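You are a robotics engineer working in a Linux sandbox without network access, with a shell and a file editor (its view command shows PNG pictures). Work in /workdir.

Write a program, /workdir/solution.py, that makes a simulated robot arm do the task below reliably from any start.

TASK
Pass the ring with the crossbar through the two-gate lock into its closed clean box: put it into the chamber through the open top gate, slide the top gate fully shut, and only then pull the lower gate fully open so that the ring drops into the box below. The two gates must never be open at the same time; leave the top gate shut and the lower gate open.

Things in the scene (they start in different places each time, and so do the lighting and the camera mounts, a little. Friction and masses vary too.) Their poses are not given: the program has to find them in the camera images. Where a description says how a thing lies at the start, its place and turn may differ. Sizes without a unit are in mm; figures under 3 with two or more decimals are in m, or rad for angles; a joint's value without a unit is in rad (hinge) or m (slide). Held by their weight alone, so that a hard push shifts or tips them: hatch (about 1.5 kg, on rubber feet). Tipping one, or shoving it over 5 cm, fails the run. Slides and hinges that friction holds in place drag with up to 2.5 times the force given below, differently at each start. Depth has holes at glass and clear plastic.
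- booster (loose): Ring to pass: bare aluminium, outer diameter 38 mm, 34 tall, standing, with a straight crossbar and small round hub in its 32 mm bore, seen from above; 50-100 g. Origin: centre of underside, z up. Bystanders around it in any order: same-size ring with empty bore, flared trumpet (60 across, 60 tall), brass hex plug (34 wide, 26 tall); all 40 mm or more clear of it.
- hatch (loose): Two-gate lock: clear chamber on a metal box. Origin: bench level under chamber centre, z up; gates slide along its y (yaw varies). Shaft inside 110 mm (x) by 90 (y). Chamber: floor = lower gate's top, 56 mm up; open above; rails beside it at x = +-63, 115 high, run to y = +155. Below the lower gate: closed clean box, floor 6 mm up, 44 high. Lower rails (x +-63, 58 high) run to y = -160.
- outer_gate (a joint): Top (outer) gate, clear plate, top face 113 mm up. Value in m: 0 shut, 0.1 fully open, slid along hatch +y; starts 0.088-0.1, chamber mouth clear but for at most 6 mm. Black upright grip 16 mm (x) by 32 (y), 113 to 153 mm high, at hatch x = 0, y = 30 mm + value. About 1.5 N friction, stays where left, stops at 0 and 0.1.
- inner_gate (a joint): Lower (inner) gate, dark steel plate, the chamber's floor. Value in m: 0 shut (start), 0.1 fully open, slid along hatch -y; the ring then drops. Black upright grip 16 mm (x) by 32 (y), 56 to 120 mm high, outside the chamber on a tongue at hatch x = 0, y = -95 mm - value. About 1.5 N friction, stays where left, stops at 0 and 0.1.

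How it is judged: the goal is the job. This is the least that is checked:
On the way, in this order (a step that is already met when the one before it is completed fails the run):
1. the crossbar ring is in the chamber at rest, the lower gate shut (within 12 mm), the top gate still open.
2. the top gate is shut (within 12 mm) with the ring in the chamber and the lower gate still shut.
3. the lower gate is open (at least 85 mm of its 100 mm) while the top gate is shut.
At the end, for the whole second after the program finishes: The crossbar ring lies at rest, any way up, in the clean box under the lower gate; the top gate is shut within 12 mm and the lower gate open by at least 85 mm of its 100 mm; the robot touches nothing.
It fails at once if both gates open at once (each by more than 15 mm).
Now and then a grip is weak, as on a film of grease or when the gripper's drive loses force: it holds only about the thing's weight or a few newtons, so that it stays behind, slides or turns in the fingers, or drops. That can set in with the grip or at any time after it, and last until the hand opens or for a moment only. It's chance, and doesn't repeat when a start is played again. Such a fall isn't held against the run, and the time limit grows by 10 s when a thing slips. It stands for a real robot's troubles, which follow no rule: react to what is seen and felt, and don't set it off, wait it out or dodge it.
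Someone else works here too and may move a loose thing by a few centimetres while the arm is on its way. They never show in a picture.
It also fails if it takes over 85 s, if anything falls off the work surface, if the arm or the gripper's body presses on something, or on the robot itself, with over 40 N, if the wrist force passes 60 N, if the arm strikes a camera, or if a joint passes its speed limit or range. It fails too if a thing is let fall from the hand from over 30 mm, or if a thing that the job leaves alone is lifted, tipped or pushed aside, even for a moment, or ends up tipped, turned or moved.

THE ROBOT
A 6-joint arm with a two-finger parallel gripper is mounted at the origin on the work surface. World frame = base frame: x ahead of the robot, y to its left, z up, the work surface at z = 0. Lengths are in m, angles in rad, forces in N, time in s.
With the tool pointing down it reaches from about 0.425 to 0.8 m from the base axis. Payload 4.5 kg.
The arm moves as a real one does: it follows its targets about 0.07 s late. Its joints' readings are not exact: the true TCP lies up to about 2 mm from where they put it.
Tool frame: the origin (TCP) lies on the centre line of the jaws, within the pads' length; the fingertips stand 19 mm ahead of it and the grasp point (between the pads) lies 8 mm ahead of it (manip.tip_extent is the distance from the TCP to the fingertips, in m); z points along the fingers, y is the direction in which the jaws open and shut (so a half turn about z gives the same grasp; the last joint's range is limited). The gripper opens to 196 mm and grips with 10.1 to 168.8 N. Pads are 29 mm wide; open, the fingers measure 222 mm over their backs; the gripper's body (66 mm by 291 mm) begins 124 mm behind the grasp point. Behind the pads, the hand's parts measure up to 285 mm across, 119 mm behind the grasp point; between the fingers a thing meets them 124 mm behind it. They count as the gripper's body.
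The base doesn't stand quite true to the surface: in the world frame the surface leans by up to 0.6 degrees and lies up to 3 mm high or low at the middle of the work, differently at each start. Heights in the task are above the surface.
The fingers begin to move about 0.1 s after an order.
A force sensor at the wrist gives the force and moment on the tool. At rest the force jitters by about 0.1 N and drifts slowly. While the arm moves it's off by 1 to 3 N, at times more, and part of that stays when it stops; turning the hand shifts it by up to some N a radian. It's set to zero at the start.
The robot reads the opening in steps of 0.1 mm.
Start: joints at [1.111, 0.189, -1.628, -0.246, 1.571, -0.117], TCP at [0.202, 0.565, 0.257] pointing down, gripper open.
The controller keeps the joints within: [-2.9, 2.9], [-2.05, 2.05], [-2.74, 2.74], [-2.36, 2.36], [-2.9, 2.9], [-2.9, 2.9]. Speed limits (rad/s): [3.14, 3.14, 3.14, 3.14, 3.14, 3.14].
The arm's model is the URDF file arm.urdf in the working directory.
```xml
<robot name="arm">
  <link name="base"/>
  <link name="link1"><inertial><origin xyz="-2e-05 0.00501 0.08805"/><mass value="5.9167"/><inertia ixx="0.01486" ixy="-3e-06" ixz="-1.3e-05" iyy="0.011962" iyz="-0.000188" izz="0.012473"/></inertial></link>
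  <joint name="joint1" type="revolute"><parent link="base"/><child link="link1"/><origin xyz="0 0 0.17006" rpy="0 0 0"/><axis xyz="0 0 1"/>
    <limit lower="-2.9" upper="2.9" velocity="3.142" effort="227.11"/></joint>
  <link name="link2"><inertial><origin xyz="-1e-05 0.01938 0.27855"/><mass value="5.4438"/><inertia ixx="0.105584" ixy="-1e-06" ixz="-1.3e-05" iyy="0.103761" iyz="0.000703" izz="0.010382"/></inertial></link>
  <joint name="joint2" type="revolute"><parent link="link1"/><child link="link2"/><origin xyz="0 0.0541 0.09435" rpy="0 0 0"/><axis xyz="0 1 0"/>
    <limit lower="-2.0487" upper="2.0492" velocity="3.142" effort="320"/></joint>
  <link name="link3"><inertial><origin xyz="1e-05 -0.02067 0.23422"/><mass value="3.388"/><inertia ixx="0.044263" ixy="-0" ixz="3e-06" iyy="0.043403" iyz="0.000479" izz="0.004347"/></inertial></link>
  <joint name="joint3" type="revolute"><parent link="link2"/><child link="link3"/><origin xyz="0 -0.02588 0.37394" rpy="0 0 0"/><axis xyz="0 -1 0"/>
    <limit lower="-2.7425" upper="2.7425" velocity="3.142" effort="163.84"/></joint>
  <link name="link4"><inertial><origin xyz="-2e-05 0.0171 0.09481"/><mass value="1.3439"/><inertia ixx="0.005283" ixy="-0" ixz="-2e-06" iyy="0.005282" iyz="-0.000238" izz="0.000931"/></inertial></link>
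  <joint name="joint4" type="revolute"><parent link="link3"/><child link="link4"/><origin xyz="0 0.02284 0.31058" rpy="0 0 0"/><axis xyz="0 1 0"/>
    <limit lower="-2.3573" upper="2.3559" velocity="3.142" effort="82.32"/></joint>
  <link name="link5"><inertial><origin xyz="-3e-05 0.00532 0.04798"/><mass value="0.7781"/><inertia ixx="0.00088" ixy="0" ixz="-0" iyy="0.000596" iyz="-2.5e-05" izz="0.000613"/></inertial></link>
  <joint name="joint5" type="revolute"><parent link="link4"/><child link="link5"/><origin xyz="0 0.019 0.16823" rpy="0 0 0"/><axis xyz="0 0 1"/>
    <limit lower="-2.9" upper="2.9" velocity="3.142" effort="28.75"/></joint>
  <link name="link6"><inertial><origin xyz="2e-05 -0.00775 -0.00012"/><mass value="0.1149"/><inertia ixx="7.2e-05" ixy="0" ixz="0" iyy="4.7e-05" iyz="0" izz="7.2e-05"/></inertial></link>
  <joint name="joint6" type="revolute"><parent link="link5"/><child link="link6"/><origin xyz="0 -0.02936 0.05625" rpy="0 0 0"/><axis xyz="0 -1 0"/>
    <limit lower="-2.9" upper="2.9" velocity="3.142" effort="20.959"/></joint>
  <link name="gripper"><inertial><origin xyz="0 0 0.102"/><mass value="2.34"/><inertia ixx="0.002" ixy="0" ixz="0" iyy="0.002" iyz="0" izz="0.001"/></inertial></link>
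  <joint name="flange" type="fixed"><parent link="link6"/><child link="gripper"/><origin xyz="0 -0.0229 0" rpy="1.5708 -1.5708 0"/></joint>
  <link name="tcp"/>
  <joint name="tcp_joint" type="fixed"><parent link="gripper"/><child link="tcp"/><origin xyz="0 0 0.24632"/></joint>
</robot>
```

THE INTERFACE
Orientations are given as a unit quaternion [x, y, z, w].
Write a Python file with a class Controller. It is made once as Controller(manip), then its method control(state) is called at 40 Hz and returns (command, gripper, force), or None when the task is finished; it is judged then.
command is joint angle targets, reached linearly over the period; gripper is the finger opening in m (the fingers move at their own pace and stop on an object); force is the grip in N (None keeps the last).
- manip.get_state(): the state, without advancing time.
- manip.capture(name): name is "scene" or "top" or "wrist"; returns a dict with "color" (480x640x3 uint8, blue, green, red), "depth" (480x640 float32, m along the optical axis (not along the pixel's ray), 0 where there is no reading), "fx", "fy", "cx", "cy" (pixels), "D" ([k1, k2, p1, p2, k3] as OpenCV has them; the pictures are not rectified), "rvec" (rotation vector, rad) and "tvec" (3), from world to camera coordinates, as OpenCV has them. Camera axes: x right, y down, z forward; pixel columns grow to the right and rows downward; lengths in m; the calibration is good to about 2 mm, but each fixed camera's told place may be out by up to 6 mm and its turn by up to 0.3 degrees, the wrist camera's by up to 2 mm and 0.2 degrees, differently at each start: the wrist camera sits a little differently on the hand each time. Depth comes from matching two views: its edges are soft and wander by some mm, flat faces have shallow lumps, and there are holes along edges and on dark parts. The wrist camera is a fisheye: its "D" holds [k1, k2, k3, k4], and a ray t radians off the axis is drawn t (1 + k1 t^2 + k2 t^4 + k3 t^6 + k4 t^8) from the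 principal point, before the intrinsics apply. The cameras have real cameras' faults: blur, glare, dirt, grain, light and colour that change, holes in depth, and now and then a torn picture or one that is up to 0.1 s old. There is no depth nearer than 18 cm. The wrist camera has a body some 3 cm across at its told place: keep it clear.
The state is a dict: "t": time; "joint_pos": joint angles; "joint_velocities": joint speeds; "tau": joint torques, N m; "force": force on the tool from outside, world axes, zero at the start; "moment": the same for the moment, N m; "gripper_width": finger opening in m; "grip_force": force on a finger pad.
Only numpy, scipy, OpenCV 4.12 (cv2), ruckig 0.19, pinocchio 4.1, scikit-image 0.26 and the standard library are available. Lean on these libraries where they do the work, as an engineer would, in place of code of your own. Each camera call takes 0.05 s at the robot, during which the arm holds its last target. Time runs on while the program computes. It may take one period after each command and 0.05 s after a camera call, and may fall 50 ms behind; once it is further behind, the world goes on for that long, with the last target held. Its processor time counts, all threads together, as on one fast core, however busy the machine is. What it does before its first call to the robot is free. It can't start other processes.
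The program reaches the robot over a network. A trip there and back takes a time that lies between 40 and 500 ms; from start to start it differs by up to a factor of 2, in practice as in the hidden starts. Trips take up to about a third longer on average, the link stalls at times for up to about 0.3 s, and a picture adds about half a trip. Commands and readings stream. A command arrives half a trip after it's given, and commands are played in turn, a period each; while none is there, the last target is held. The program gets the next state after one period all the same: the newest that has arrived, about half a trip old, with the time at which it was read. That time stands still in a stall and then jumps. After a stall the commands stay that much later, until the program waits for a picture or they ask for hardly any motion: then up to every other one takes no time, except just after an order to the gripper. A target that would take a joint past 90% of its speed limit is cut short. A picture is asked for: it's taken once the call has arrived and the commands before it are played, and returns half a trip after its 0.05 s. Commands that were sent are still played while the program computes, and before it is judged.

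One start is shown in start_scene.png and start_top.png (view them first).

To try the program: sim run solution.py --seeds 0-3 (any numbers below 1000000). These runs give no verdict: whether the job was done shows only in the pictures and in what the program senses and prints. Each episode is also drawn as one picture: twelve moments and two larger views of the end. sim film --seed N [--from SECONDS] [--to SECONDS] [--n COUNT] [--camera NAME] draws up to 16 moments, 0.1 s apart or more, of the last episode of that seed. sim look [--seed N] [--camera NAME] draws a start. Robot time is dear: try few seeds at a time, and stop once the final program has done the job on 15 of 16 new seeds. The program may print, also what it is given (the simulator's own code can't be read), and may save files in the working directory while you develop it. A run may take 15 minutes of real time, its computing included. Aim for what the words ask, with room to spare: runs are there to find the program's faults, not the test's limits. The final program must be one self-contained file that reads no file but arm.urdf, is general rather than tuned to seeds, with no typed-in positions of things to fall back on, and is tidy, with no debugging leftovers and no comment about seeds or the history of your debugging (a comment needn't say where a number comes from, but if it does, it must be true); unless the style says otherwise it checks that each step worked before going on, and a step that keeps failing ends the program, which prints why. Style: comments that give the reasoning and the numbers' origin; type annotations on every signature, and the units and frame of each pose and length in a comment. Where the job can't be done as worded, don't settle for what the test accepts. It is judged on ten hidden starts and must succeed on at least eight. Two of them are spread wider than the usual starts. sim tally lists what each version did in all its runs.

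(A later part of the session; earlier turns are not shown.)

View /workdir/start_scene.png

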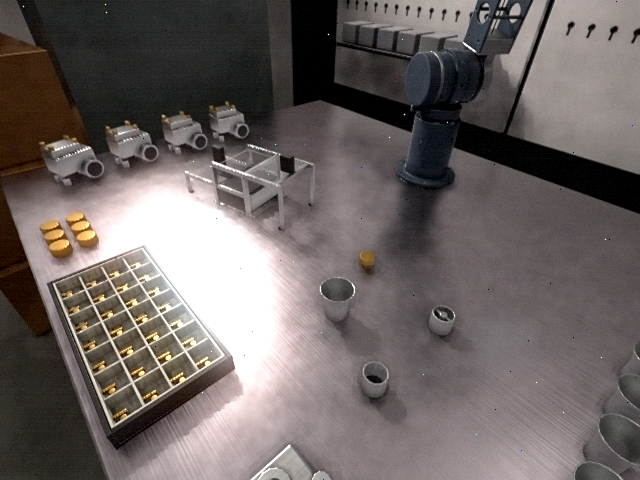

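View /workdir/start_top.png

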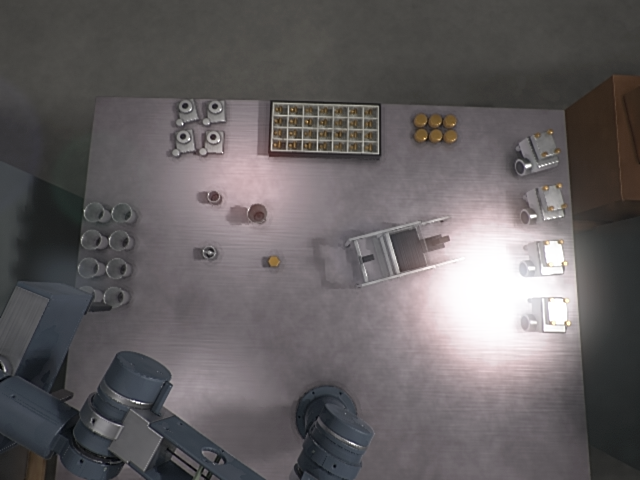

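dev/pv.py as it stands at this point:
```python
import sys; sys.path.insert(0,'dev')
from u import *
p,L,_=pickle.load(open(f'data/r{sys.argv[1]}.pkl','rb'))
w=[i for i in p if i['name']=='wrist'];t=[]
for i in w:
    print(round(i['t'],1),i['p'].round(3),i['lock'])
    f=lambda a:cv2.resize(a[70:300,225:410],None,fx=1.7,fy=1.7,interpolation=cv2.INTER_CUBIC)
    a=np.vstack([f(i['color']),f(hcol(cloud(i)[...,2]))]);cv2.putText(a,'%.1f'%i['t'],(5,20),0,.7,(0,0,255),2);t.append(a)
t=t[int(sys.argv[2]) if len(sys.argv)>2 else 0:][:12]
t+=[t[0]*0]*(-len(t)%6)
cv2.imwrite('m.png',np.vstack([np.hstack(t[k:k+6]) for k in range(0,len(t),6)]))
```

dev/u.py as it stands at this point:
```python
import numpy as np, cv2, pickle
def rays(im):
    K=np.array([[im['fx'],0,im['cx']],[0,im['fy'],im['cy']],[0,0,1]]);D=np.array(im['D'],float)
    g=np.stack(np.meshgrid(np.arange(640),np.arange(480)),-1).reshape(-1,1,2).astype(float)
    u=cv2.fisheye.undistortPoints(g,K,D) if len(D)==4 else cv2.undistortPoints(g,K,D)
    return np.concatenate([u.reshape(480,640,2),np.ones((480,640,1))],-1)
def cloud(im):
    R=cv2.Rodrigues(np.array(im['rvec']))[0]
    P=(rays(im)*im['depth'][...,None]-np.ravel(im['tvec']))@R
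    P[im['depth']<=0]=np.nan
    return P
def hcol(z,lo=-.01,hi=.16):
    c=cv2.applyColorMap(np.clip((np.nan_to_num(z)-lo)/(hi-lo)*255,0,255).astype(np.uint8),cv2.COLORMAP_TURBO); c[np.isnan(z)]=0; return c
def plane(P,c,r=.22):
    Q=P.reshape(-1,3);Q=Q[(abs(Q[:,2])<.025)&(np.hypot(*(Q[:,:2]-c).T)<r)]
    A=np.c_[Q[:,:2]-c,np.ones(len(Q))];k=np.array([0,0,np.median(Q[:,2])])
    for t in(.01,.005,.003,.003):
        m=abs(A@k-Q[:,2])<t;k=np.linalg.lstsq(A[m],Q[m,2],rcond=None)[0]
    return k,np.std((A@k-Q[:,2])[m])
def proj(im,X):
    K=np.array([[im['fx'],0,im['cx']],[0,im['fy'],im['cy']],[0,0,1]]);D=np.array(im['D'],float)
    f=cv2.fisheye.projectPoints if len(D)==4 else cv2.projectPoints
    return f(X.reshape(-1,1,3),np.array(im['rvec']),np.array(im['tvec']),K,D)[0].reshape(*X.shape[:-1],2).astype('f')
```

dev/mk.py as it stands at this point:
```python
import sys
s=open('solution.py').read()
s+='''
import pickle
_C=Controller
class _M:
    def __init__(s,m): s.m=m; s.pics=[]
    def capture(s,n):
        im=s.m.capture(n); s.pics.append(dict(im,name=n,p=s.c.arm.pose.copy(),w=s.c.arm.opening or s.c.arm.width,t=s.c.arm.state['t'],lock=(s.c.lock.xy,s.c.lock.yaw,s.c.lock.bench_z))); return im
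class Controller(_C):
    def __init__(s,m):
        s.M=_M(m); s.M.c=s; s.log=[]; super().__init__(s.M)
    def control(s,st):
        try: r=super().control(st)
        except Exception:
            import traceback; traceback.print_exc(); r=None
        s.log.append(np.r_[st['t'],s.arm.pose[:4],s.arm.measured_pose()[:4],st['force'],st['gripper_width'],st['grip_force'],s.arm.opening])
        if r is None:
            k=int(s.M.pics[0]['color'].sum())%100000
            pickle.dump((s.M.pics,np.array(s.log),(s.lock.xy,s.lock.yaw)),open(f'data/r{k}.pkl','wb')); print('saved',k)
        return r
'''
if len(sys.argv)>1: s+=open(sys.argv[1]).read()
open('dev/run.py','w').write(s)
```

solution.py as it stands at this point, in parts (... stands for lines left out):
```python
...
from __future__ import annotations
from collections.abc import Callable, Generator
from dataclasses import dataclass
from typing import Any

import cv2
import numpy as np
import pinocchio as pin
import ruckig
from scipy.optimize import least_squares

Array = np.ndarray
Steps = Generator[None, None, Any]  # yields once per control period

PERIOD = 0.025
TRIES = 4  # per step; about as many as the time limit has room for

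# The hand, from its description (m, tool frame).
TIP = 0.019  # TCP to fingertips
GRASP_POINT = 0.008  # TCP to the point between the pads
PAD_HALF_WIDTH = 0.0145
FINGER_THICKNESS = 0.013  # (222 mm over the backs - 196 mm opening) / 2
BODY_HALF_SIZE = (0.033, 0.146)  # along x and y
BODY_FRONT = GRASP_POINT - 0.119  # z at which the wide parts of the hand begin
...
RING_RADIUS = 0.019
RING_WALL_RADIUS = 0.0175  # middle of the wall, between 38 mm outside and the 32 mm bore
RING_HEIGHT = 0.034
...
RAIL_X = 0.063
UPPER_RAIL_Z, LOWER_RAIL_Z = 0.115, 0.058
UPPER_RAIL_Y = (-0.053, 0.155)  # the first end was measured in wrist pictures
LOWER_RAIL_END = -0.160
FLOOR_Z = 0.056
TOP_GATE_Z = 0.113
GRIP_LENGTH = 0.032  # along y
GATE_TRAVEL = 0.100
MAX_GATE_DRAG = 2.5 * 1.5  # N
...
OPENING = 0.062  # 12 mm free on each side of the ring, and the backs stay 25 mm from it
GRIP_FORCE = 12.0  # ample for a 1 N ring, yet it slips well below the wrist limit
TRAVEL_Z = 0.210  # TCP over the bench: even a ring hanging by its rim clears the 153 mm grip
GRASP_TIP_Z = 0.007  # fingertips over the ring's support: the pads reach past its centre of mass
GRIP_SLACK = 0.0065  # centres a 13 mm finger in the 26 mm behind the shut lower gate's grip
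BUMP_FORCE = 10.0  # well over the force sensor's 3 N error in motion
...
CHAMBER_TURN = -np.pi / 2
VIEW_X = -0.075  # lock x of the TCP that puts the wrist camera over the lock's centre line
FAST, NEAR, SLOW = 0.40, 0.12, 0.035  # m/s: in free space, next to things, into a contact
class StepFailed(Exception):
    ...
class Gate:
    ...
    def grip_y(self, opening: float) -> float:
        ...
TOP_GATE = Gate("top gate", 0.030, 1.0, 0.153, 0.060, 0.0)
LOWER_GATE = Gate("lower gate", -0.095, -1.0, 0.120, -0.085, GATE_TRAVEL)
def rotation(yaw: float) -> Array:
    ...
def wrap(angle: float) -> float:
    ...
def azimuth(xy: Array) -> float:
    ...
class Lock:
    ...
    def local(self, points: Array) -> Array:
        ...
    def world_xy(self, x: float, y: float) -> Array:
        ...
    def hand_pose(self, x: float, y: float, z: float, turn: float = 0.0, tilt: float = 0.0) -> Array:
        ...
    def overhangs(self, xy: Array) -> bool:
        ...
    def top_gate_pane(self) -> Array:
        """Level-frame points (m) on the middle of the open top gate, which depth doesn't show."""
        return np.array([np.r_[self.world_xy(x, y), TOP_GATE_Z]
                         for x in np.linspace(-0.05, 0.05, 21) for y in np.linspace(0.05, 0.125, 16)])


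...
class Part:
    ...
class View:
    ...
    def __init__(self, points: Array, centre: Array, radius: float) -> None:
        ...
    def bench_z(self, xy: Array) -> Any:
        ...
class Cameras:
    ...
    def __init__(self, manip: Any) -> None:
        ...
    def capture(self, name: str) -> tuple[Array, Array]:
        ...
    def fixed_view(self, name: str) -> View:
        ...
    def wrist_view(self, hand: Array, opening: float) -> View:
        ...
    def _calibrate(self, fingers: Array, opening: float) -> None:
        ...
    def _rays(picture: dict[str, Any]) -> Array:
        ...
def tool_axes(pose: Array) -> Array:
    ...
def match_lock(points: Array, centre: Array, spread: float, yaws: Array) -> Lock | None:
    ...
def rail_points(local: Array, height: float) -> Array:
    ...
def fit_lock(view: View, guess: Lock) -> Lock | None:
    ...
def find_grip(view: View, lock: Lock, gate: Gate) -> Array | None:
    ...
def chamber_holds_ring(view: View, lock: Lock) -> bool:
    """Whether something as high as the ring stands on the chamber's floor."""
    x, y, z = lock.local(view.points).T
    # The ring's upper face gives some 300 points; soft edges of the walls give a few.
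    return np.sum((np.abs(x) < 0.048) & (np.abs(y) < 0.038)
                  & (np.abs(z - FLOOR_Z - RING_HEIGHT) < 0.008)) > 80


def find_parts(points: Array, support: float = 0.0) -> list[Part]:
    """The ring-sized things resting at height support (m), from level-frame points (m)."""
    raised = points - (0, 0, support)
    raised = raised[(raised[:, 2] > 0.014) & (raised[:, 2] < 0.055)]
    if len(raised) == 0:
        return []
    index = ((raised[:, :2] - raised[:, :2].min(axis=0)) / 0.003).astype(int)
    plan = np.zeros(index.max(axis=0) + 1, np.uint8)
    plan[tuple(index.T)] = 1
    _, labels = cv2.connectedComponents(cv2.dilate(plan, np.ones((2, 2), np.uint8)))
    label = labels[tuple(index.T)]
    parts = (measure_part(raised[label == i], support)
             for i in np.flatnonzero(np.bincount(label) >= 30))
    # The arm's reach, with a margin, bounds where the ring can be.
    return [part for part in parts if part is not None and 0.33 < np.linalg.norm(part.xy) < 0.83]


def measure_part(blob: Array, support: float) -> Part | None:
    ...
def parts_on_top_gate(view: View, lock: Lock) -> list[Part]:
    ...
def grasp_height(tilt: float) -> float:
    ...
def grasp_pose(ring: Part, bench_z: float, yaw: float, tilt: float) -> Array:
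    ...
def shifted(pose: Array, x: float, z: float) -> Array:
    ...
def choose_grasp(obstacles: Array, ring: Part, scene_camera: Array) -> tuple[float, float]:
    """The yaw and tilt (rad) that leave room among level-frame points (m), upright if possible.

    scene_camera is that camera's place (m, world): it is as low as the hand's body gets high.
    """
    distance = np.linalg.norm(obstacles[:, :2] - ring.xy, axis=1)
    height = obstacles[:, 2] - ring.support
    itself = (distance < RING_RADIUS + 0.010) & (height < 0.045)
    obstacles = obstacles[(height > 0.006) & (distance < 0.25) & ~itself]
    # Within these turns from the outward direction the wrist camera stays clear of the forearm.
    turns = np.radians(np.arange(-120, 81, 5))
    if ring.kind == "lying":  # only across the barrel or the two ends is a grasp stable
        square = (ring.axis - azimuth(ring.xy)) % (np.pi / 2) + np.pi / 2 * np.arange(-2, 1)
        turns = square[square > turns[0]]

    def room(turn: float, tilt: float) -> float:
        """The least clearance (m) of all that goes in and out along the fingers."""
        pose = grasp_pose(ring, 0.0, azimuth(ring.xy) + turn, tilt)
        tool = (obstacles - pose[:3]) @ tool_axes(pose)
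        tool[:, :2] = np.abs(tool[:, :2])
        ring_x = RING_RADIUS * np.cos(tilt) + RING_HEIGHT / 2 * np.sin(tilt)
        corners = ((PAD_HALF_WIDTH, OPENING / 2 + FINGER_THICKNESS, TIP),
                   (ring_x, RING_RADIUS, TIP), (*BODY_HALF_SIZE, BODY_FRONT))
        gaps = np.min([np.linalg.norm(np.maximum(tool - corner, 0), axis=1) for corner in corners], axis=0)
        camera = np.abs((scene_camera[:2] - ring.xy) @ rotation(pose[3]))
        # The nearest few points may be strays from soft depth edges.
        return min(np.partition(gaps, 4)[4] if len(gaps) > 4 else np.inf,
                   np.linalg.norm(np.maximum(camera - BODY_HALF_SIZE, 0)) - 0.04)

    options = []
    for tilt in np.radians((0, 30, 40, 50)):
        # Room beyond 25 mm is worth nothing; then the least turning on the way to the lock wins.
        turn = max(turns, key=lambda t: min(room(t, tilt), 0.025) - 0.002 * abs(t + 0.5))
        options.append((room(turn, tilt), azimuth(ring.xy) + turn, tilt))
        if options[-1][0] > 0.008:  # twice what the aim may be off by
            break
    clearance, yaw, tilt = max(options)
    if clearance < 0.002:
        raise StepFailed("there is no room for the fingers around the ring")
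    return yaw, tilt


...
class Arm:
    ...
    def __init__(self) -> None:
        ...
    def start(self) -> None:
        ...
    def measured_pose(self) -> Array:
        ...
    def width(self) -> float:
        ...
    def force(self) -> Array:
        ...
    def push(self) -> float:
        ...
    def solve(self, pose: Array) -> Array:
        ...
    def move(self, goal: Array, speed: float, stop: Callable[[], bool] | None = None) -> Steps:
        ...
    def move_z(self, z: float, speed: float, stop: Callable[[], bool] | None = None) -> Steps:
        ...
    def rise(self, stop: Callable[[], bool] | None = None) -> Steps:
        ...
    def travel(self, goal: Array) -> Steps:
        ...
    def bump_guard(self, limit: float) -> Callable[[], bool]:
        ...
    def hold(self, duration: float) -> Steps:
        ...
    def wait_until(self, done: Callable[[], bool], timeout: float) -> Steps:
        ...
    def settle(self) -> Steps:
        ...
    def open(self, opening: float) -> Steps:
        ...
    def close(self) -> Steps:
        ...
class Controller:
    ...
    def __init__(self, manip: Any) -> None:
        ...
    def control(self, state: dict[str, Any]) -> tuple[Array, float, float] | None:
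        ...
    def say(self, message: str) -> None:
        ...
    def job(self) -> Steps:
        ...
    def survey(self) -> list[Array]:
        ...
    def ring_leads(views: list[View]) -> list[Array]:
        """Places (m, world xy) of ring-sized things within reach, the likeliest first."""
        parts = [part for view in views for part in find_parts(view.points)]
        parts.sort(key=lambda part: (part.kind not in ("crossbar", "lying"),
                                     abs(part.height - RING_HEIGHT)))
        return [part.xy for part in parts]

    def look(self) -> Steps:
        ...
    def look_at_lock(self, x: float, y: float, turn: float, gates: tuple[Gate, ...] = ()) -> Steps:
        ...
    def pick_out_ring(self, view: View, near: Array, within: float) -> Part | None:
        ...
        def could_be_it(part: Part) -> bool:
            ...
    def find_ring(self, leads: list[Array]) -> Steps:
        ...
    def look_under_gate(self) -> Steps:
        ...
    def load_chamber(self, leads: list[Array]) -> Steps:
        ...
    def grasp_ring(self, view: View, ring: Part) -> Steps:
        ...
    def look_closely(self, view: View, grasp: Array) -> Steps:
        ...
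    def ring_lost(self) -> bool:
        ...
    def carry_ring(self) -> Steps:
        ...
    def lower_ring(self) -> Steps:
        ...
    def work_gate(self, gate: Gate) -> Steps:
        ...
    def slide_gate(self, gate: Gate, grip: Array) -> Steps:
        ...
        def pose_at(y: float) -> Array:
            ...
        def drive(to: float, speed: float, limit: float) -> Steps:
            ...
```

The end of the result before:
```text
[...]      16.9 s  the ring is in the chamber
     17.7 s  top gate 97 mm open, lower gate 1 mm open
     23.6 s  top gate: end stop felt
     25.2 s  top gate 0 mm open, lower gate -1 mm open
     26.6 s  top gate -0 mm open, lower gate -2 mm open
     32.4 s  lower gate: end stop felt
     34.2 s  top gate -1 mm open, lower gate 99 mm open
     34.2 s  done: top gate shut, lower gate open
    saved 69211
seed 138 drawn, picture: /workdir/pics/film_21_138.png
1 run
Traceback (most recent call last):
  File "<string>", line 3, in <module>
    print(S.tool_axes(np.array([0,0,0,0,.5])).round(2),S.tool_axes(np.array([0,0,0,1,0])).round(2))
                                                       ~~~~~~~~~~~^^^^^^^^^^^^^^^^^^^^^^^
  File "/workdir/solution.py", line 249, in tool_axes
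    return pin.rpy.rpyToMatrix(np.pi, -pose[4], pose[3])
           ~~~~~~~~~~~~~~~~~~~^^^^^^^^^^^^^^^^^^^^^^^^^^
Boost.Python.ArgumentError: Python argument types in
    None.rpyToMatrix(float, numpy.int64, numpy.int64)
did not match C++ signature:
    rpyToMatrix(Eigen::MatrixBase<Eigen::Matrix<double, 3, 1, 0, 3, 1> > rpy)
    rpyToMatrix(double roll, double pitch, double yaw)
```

```bash
cd /workdir; python3 dev/st.py 21944 | cut -c1-200; python3 dev/pv.py 21944
```

View /workdir/m.png

```text
== 21944 peak dF 10.2 at 2.0 [ 7.3 -4.9 -5.1] pos [-350.   403.1] 242 w 76.6 max push 0.0
  parts [('hollow', np.float64(32.0)), ('low', np.float64(27.6))]
  parts [('low', np.float64(27.6))]
  parts [('hollow', np.float64(28.5)), ('low', np.float64(27.5))]
  parts [('hollow', np.float64(32.6)), ('low', np.float64(27.5))]
  parts [('hollow', np.float64(28.9)), ('low', np.float64(27.4))]
  parts [('hollow', np.float64(31.8)), ('low', np.float64(27.4))]
  parts [('hollow', np.float64(28.5)), ('low', np.float64(27.3))]
  parts [('hollow', np.float64(32.3)), ('low', np.float64(27.2))]
   []
   side [-0.3  0.1  0.5  0.3 -0.3  0.   0.8 -0.5]
3.1 [0.509 0.099 0.21  0.191 0.   ] (array([ 0.568, -0.032]), np.float64(-0.17453292519943295), 0.0)
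6.8 [ 0.624  0.283  0.115 -1.745  0.698] (array([ 0.568, -0.032]), np.float64(-0.17453292519943295), 0.0)
11.0 [ 0.394  0.246  0.21   0.559 -0.   ] (array([ 0.568, -0.032]), np.float64(-0.17453292519943295), 0.0)
12.4 [ 0.517  0.154  0.21   0.289 -0.   ] (array([ 0.568, -0.032]), np.float64(-0.17453292519943295), 0.0)
14.4 [0.394 0.246 0.21  0.559 0.   ] (array([ 0.568, -0.032]), np.float64(-0.17453292519943295), 0.0)
15.9 [ 0.519  0.153  0.21   0.286 -0.   ] (array([ 0.568, -0.032]), np.float64(-0.17453292519943295), 0.0)
17.9 [ 0.394  0.246  0.21   0.558 -0.   ] (array([ 0.568, -0.032]), np.float64(-0.17453292519943295), 0.0)
19.4 [0.518 0.153 0.21  0.288 0.   ] (array([ 0.568, -0.032]), np.float64(-0.17453292519943295), 0.0)
```

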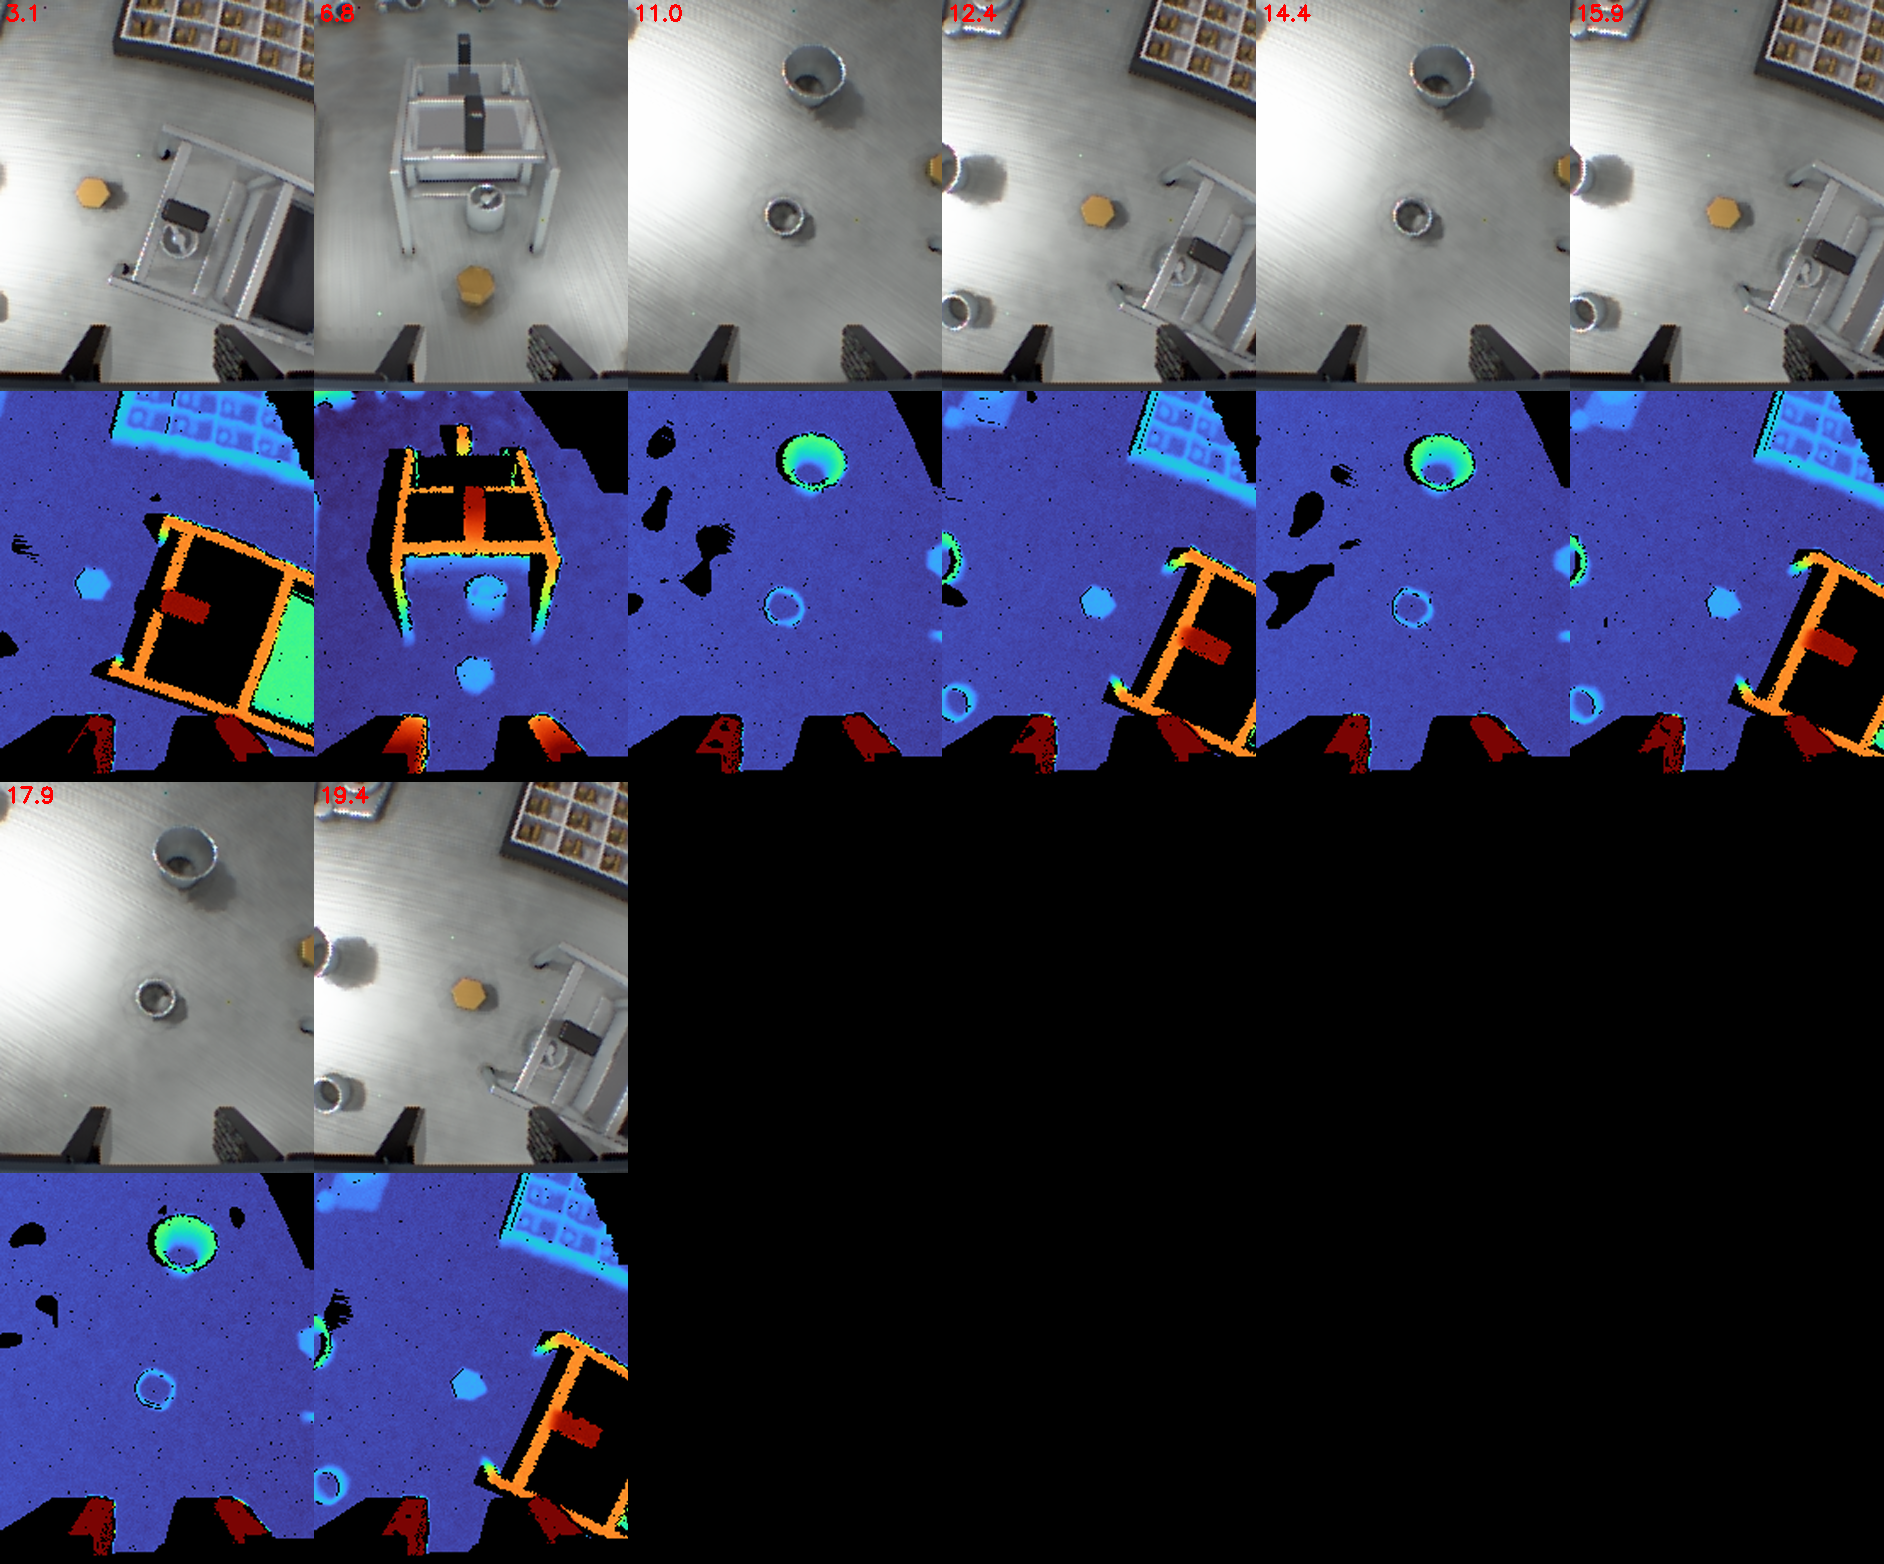

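```bash
cd /workdir; cat > dev/b.py <<'E'
import sys; sys.path[:0]=['dev','.']
from u import *
import solution as S
class M:
    def capture(s,n): return s.im
p,L,_=pickle.load(open('data/r21944.pkl','rb'));m=M();c=S.Cameras(m)
w=[i for i in p if i['name']=='wrist'];m.im=w[0];v0=c.wrist_view(w[0]['p'],.062);m.im=w[1];v=c.wrist_view(w[1]['p'],.062);lk=S.Lock(*w[1]['lock'])
l=lk.local(v.points);img=np.zeros((800,1600,3),np.uint8);col=hcol(l[:,2:],0,.06)[:,0]
for j in np.argsort(l[:,2]):
    if .014<l[j,2]<.055: cv2.circle(img,(int(400+l[j,0]*4e3),int(l[j,1]*4e3-150)),2,col[j].tolist(),-1)
    if abs(l[j,0])<.05 and l[j,2]>.005: cv2.circle(img,(int(700+l[j,1]*4e3),int(750-l[j,2]*4e3)),2,col[j].tolist(),-1)
cv2.imwrite('m.png',img)
print(S.find_parts(v.points))
for r in S.find_parts(v.points):
    if r.kind=='crossbar': print((r.xy-lk.xy)@S.rotation(lk.yaw),np.degrees(S.choose_grasp(np.vstack([v.points,v0.points,lk.top_gate_pane()]),r,np.array([.84,.48,.49]))))
E
python3 dev/b.py
```

View /workdir/m.png

```text
[Part(xy=array([0.5984365 , 0.17508268]), support=0.0, height=np.float64(0.02761385029056887), kind='low', axis=0.0)]
```

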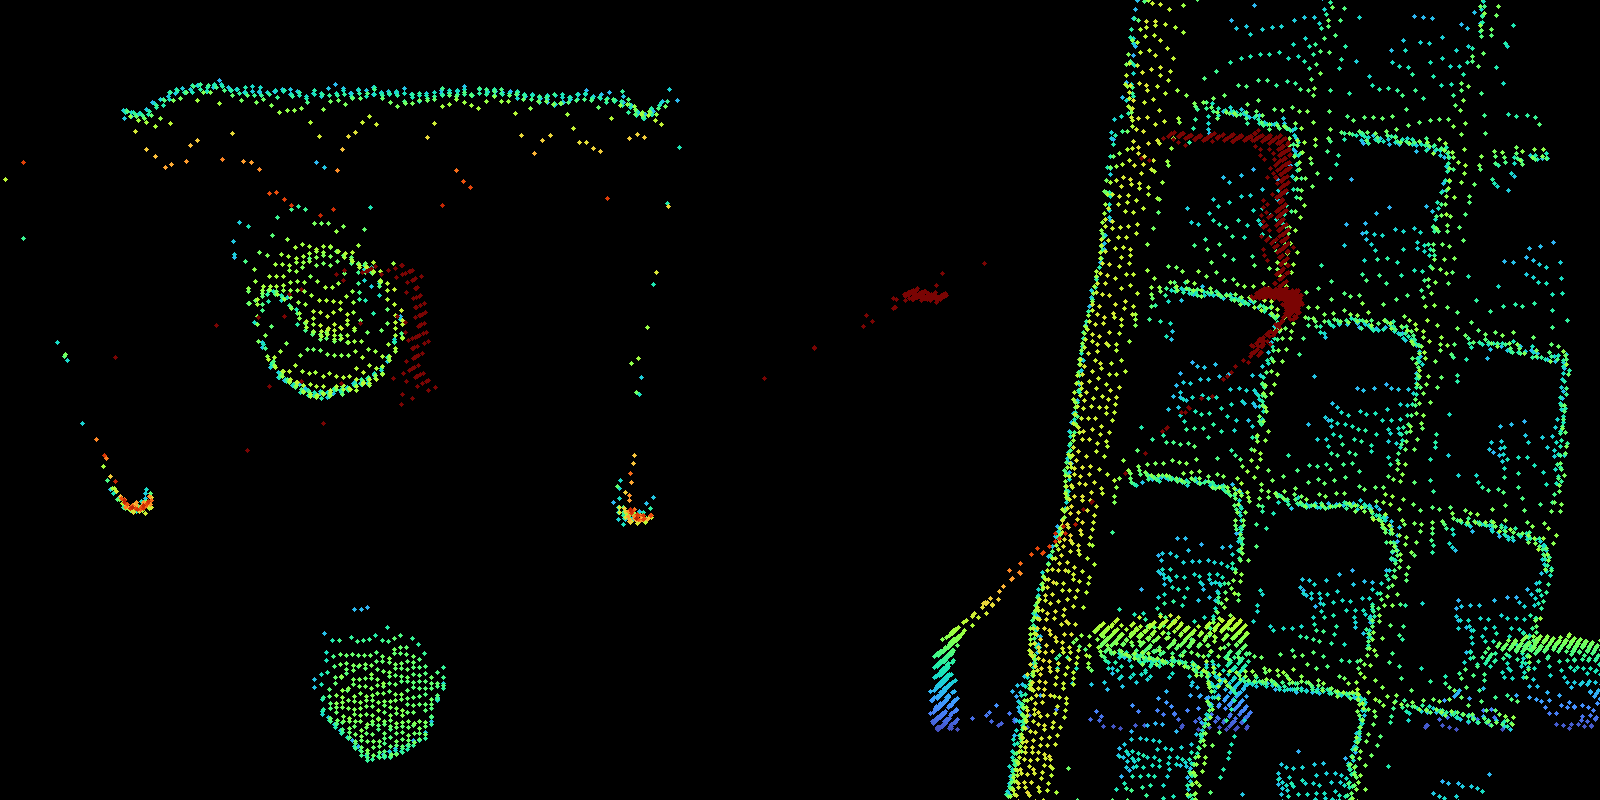

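```bash
cd /workdir; cp solution.py dev/prev.py; python3 - <<'E'
s=open('solution.py').read()
def r(a,b,n=1):
    global s
    assert s.count(a)==n,(a,s.count(a))
    s=s.replace(a,b)
r("from scipy.optimize import least_squares\n","from scipy.optimize import least_squares\nfrom scipy.spatial import KDTree\n")
r("def find_parts(",'''def without_strays(points: Array) -> Array:
    """The points (m) that lie on a surface: depth strews lone ones behind every edge."""
    if len(points) == 0:
        return points
    return points[KDTree(points).query_ball_point(points, 0.005, return_length=True) >= 6]


def find_parts(''')
r("raised = raised[(raised[:, 2] > 0.014) & (raised[:, 2] < 0.055)]","raised = without_strays(raised[(raised[:, 2] > 0.014) & (raised[:, 2] < 0.055)])")
r("obstacles = obstacles[(height > 0.006) & (distance < 0.25) & ~itself]","obstacles = without_strays(obstacles[(height > 0.006) & (distance < 0.25) & ~itself])")
r("np.linspace(-0.05, 0.05, 21) for y in np.linspace(0.05, 0.125, 16)","np.arange(-0.05, 0.05, 0.003) for y in np.arange(0.05, 0.125, 0.003)")
open('solution.py','w').write(s)
E
python3 dev/b.py
cat > dev/reg.py <<'E'
import sys,glob,time; sys.path[:0]=['dev','.']
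from u import *
import solution as S, prev as P
class M:
    def capture(s,n): return s.im
f=lambda ps:' '.join('%s%.0f(%.0f,%.0f)'%(q.kind[0:2],q.height*1e3,*(q.xy*1e3)) for q in ps)
for k in sorted(glob.glob('data/r*.pkl')):
    p,L,_=pickle.load(open(k,'rb'));m=M();c=S.Cameras(m);print(k)
    for im in p[:4]:
        m.im=im;v=c.wrist_view(np.r_[im['p'],0][:5],im['w']) if im['name']=='wrist' else c.fixed_view(im['name'])
        t=time.process_time();a=S.find_parts(v.points);t=time.process_time()-t
        print('  ',im['name'],f(a),' | ',f(P.find_parts(v.points)) if im['name']!='wrist' else len(P.find_parts(v.points)),'%.2f'%t)
E
python3 dev/reg.py
```

```text
[Part(xy=array([0.57072191, 0.08749744]), support=0.0, height=np.float64(0.03197565302262575), kind='crossbar', axis=0.0), Part(xy=array([0.59842203, 0.17494021]), support=0.0, height=np.float64(0.02764575029588527), kind='low', axis=0.0), Part(xy=array([ 0.7797387 , -0.11066686]), support=0.0, height=np.float64(0.0336273301257717), kind='hollow', axis=0.0)]
[-0.01806995  0.11815466] [-1.28384289 50.        ]
data/r12916.pkl
   scene cr32(536,411) ho29(578,182) lo27(609,316)  |  cr31(536,411) ho29(578,182) lo27(610,316) 0.11
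   top   |  lo23(532,417) 0.04
   wrist cr31(536,415) ho30(576,188) lo27(611,316)  |  3 0.03
   wrist cr34(537,415) ho32(578,186) lo27(613,318)  |  3 0.04
data/r21944.pkl
   scene ho30(462,289) cr30(588,115) lo28(593,178)  |  ho30(462,288) cr30(588,114) lo28(594,177) 0.11
   top   |  lo22(470,290) 0.04
   wrist ho32(467,290) lo28(601,178)  |  2 0.03
   wrist cr32(571,87) lo28(598,175) ho34(780,-111)  |  1 0.03
data/r25946.pkl
   scene lo27(434,354) cr32(502,186) ho30(556,228)  |  lo27(434,354) cr31(503,185) ho30(556,228) 0.11
   top   |  lo23(505,182) lo23(558,227) 0.04
   wrist lo27(440,356) cr32(507,186) ho31(558,229)  |  3 0.02
   wrist lo27(440,355) cr33(507,185) ho34(559,227)  |  3 0.02
data/r30715.pkl
   scene cr32(468,434) ho30(498,193) lo27(579,257)  |  cr32(468,434) ho30(497,193) 0.11
   top   |  lo27(473,431) 0.04
   wrist cr32(470,434) lo27(585,263)  |  3 0.02
   wrist cr33(453,423) ho32(500,194) lo27(585,256)  |  3 0.04
data/r69211.pkl
   scene ho31(453,347) lo27(460,229) cr33(530,121)  |  ho31(452,347) lo27(459,228) cr33(529,121) 0.09
   top lo25(537,118)  |  lo20(459,345) lo25(537,118) 0.03
   wrist ho32(460,351) lo27(467,233) cr32(537,125)  |  3 0.01
   wrist ho33(460,352) lo27(467,234) cr33(537,125)  |  3 0.03
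data/r72050.pkl
   scene ho29(426,234) cr32(438,348) lo27(586,228)  |  ho29(425,234) cr32(438,348) 0.11
   top ho28(796,162)  |  lo24(434,348) 0.06
   wrist cr31(434,350) lo27(586,231)  |  3 0.02
   wrist ho33(420,237) cr34(443,363) lo27(586,229)  |  3 0.03
data/r75537.pkl
   scene cr32(452,226) ho31(471,344) lo28(624,247)  |  cr32(452,226) ho30(471,344) lo28(622,247) 0.11
   top   |  lo22(450,226) lo21(472,342) lo28(612,249) 0.06
   wrist cr32(451,231) ho32(471,347) lo27(624,255)  |  3 0.01
   wrist cr34(452,230) ho34(473,344) lo27(625,253)  |  3 0.02
data/r76144.pkl
   scene ho30(457,290) cr31(546,234) lo28(608,202)  |  ho30(456,289) cr31(546,233) lo28(607,202) 0.08
   top lo22(805,-96)  |  lo23(461,294) lo24(552,241) 0.05
   wrist ho32(458,292) cr32(546,236) lo27(612,207) ho35(778,173)  |  4 0.02
   wrist cr34(547,235) lo27(612,206)  |  2 0.03
data/r84157.pkl
   scene ho29(466,344) cr32(513,97) lo27(598,227)  |  ho29(466,343) cr32(513,96) lo27(597,227) 0.10
   top lo23(521,89) lo23(804,96)  |  lo25(526,90) 0.04
   wrist ho32(469,340) cr31(515,95) lo27(605,228)  |  3 0.02
   wrist cr34(533,86) lo27(601,231)  |  2 0.03
data/r85319.pkl
   scene cr32(483,337) lo27(491,227) ho30(582,209)  |  cr31(483,336) lo27(490,227) 0.09
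   top lo24(484,338)  |  lo25(484,338) 0.04
   wrist cr32(482,342) lo27(492,229) ho31(580,212)  |  3 0.02
   wrist cr34(483,340) lo27(491,230) ho33(581,211)  |  3 0.03
data/r95209.pkl
   scene lo25(457,238) ho30(620,301) cr31(638,179)  |  lo25(456,238) ho30(620,301) cr31(637,178) 0.11
   top   |  lo23(633,171) 0.04
   wrist ho33(618,297) cr32(636,175)  |  2 0.03
   wrist ho34(619,297) cr34(637,175)  |  2 0.06
data/r95874.pkl
   scene lo27(453,368) ho30(463,211) cr32(534,306)  |  ho30(461,210) lo27(453,368) 0.33
   top lo22(789,133) lo21(799,-9)  |  lo19(461,222) lo24(526,316) 0.03
   wrist ho29(459,213) lo27(454,373) cr32(530,307)  |  3 0.01
   wrist lo27(449,371) cr32(529,307)  |  2 0.01
data/r9610.pkl
   scene lo27(437,247) cr32(569,311) ho30(616,201)  |  lo27(436,247) cr31(568,311) ho29(616,201) 0.09
   top   |  lo24(578,313) 0.05
   wrist lo27(441,255) cr32(573,313) ho30(618,205)  |  3 0.02
   wrist cr34(574,312) ho32(619,204)  |  2 0.03
data/r96185.pkl
   scene lo25(458,210) ho31(577,239) cr32(591,386)  |  lo25(458,208) ho31(577,239) cr32(590,386) 0.11
   top   |  lo24(601,388) 0.03
   wrist ho30(579,242) cr32(592,389)  |  2 0.01
   wrist lo27(462,213) ho32(580,242) cr33(594,388)  |  3 0.03
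data/r96829.pkl
   scene lo27(462,343) cr31(492,261) ho31(633,352)  |  lo27(461,343) cr31(491,260) ho31(633,352) 0.09
   top lo27(801,-133)  |  lo22(493,257) lo23(633,349) 0.03
   wrist lo27(464,351) cr31(478,284) ho31(633,354)  |  3 0.01
   wrist cr33(480,282) ho34(632,350)  |  2 0.02
```

```bash
cd /workdir; python3 - <<'E'
s=open('solution.py').read()
def r(a,b,n=1):
    global s
    assert s.count(a)==n,(a,s.count(a))
    s=s.replace(a,b)
r("    return points[KDTree(points).query_ball_point(points, 0.005, return_length=True) >= 6]",
"""    neighbours = KDTree(points).query_ball_point(points, 0.005, return_length=True)
    return points[neighbours >= min(6, 0.4 * np.median(neighbours))]  # a far camera has few anywhere""")
r("""    raised = points - (0, 0, support)
    raised = without_strays(raised[(raised[:, 2] > 0.014) & (raised[:, 2] < 0.055)])
""","""    band = points[(points[:, 2] > support + 0.014) & (points[:, 2] < support + 0.055)] - (0, 0, support)
    raised = without_strays(band)
""")
r("""    parts = (measure_part(""","""
    def stands_alone(part: Part) -> bool:
        \"\"\"A piece of something larger, such as a tray's wall, has more of it all around.\"\"\"
        distance = np.linalg.norm(band[:, :2] - part.xy, axis=1)
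        return np.sum(np.abs(distance - 0.033) < 0.006) < 0.25 * np.sum(distance < 0.027)

    parts = (measure_part(""")
r("""for part in parts if part is not None and 0.33 < np.linalg.norm(part.xy) < 0.83]""","""for part in parts
            if part is not None and 0.33 < np.linalg.norm(part.xy) < 0.83 and stands_alone(part)]""")
open('solution.py','w').write(s)
E
python3 dev/reg.py | cut -d'|' -f1 | paste - - - - - | cut -c1-260; python3 dev/mk.py; sim run dev/run.py --seeds 13; sim film --seed 13 --from 8 --to 26 --n 16
```

```text
data/r12916.pkl	   scene cr32(536,411) ho29(578,182) lo27(609,316)  	   top lo23(532,416)  	   wrist cr31(536,415) ho30(576,187) lo27(612,317)  	   wrist cr34(537,415) ho32(578,186) lo27(613,318)  
data/r21944.pkl	   scene ho30(462,289) cr30(588,115) lo28(593,178)  	   top lo22(470,290)  	   wrist ho32(467,290) lo28(602,177)  	   wrist cr32(571,87) lo28(598,175)  
data/r25946.pkl	   scene lo27(434,354) cr32(502,186) ho30(556,228)  	   top lo23(505,182) lo23(558,227)  	   wrist lo27(440,356) cr31(507,186) ho30(558,229)  	   wrist lo27(440,355) cr33(507,185) ho34(559,227)  
data/r30715.pkl	   scene cr32(468,434) ho30(498,193) lo27(579,257)  	   top lo27(473,431)  	   wrist cr32(470,434) ho30(499,194) lo27(586,259)  	   wrist cr33(453,423) ho32(500,194) lo27(585,256)  
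data/r69211.pkl	   scene ho31(453,347) lo27(460,229) cr33(530,121)  	   top lo20(459,345) lo25(537,118)  	   wrist ho32(460,351) lo27(468,233) cr31(537,125)  	   wrist ho33(460,352) lo27(467,234) cr33(537,125)  
data/r72050.pkl	   scene ho29(426,234) cr32(438,348) lo27(586,228)  	   top lo24(434,348)  	   wrist ho30(419,237) cr31(434,350) lo27(586,231)  	   wrist ho33(420,237) cr34(443,363) lo27(586,229)  
data/r75537.pkl	   scene cr32(452,226) ho31(471,344) lo28(624,247)  	   top lo22(450,226) lo21(472,342) lo28(612,249)  	   wrist cr32(451,231) ho32(471,347) lo27(624,255)  	   wrist cr34(452,230) ho34(473,344) lo27(625,253)  
data/r76144.pkl	   scene ho30(457,289) cr31(546,233) lo28(607,202)  	   top lo24(463,297) lo24(552,241)  	   wrist ho32(458,292) cr32(546,236) lo27(612,207) ho35(779,173)  	   wrist cr34(547,235) lo27(612,206)  
data/r84157.pkl	   scene ho29(466,344) cr32(513,97) lo27(598,227)  	   top lo24(526,91)  	   wrist ho32(469,340) cr31(515,95) lo27(605,229)  	   wrist cr34(533,86) lo27(601,231)  
data/r85319.pkl	   scene cr32(483,337) lo27(491,227) ho30(582,209)  	   top lo24(483,338)  	   wrist cr32(482,342) lo27(491,229) ho31(580,212)  	   wrist cr34(483,340) lo27(491,230) ho33(581,211)  
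data/r95209.pkl	   scene lo25(457,238) ho30(620,301) cr31(638,179)  	   top lo23(633,171)  	   wrist ho33(619,297) cr32(636,175)  	   wrist ho34(619,297) cr34(637,175)  
data/r95874.pkl	   scene lo27(453,368) ho30(463,211) cr32(534,306)  	   top lo19(461,222) lo24(526,316)  	   wrist ho29(460,213) lo27(454,373) cr32(530,307)  	   wrist lo27(449,372) cr32(529,307)  
data/r9610.pkl	   scene lo27(437,247) cr32(569,311) ho30(616,201)  	   top lo24(578,313)  	   wrist lo27(440,254) cr32(573,313) ho30(618,205)  	   wrist cr34(574,312) ho32(619,204)  
data/r96185.pkl	   scene lo25(458,210) ho31(577,239) cr32(591,386)  	   top lo24(601,388)  	   wrist ho30(579,242) cr32(592,389)  	   wrist lo27(462,213) ho32(580,242) cr33(594,388)  
data/r96829.pkl	   scene lo27(462,343) cr31(492,261) ho31(633,352)  	   top lo22(493,257) lo22(633,349)  	   wrist lo27(465,351) cr31(478,284) ho31(633,354)  	   wrist cr33(480,282) ho34(632,350)  
seed 13: ran (12.93 s, 0.85 s of it while the program computed)
  peaks (forces smoothed over 0.04 s; joint_speed as a share of its limit): {'wrist_N': 3.41, 'joint_speed': 0.88}; upsets: ['booster was moved 32 mm at 2.6 s']
  printed:
      7.0 s  reaching for the ring at a slant of 50 degrees
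     11.4 s  giving up: the hand can't reach [ 0.442  0.09   0.173 -0.023  0.427]
    saved 21944
seed 13 drawn, picture: /workdir/pics/film_22_13.png
1 run
picture: /workdir/pics/part_1_13.png
```

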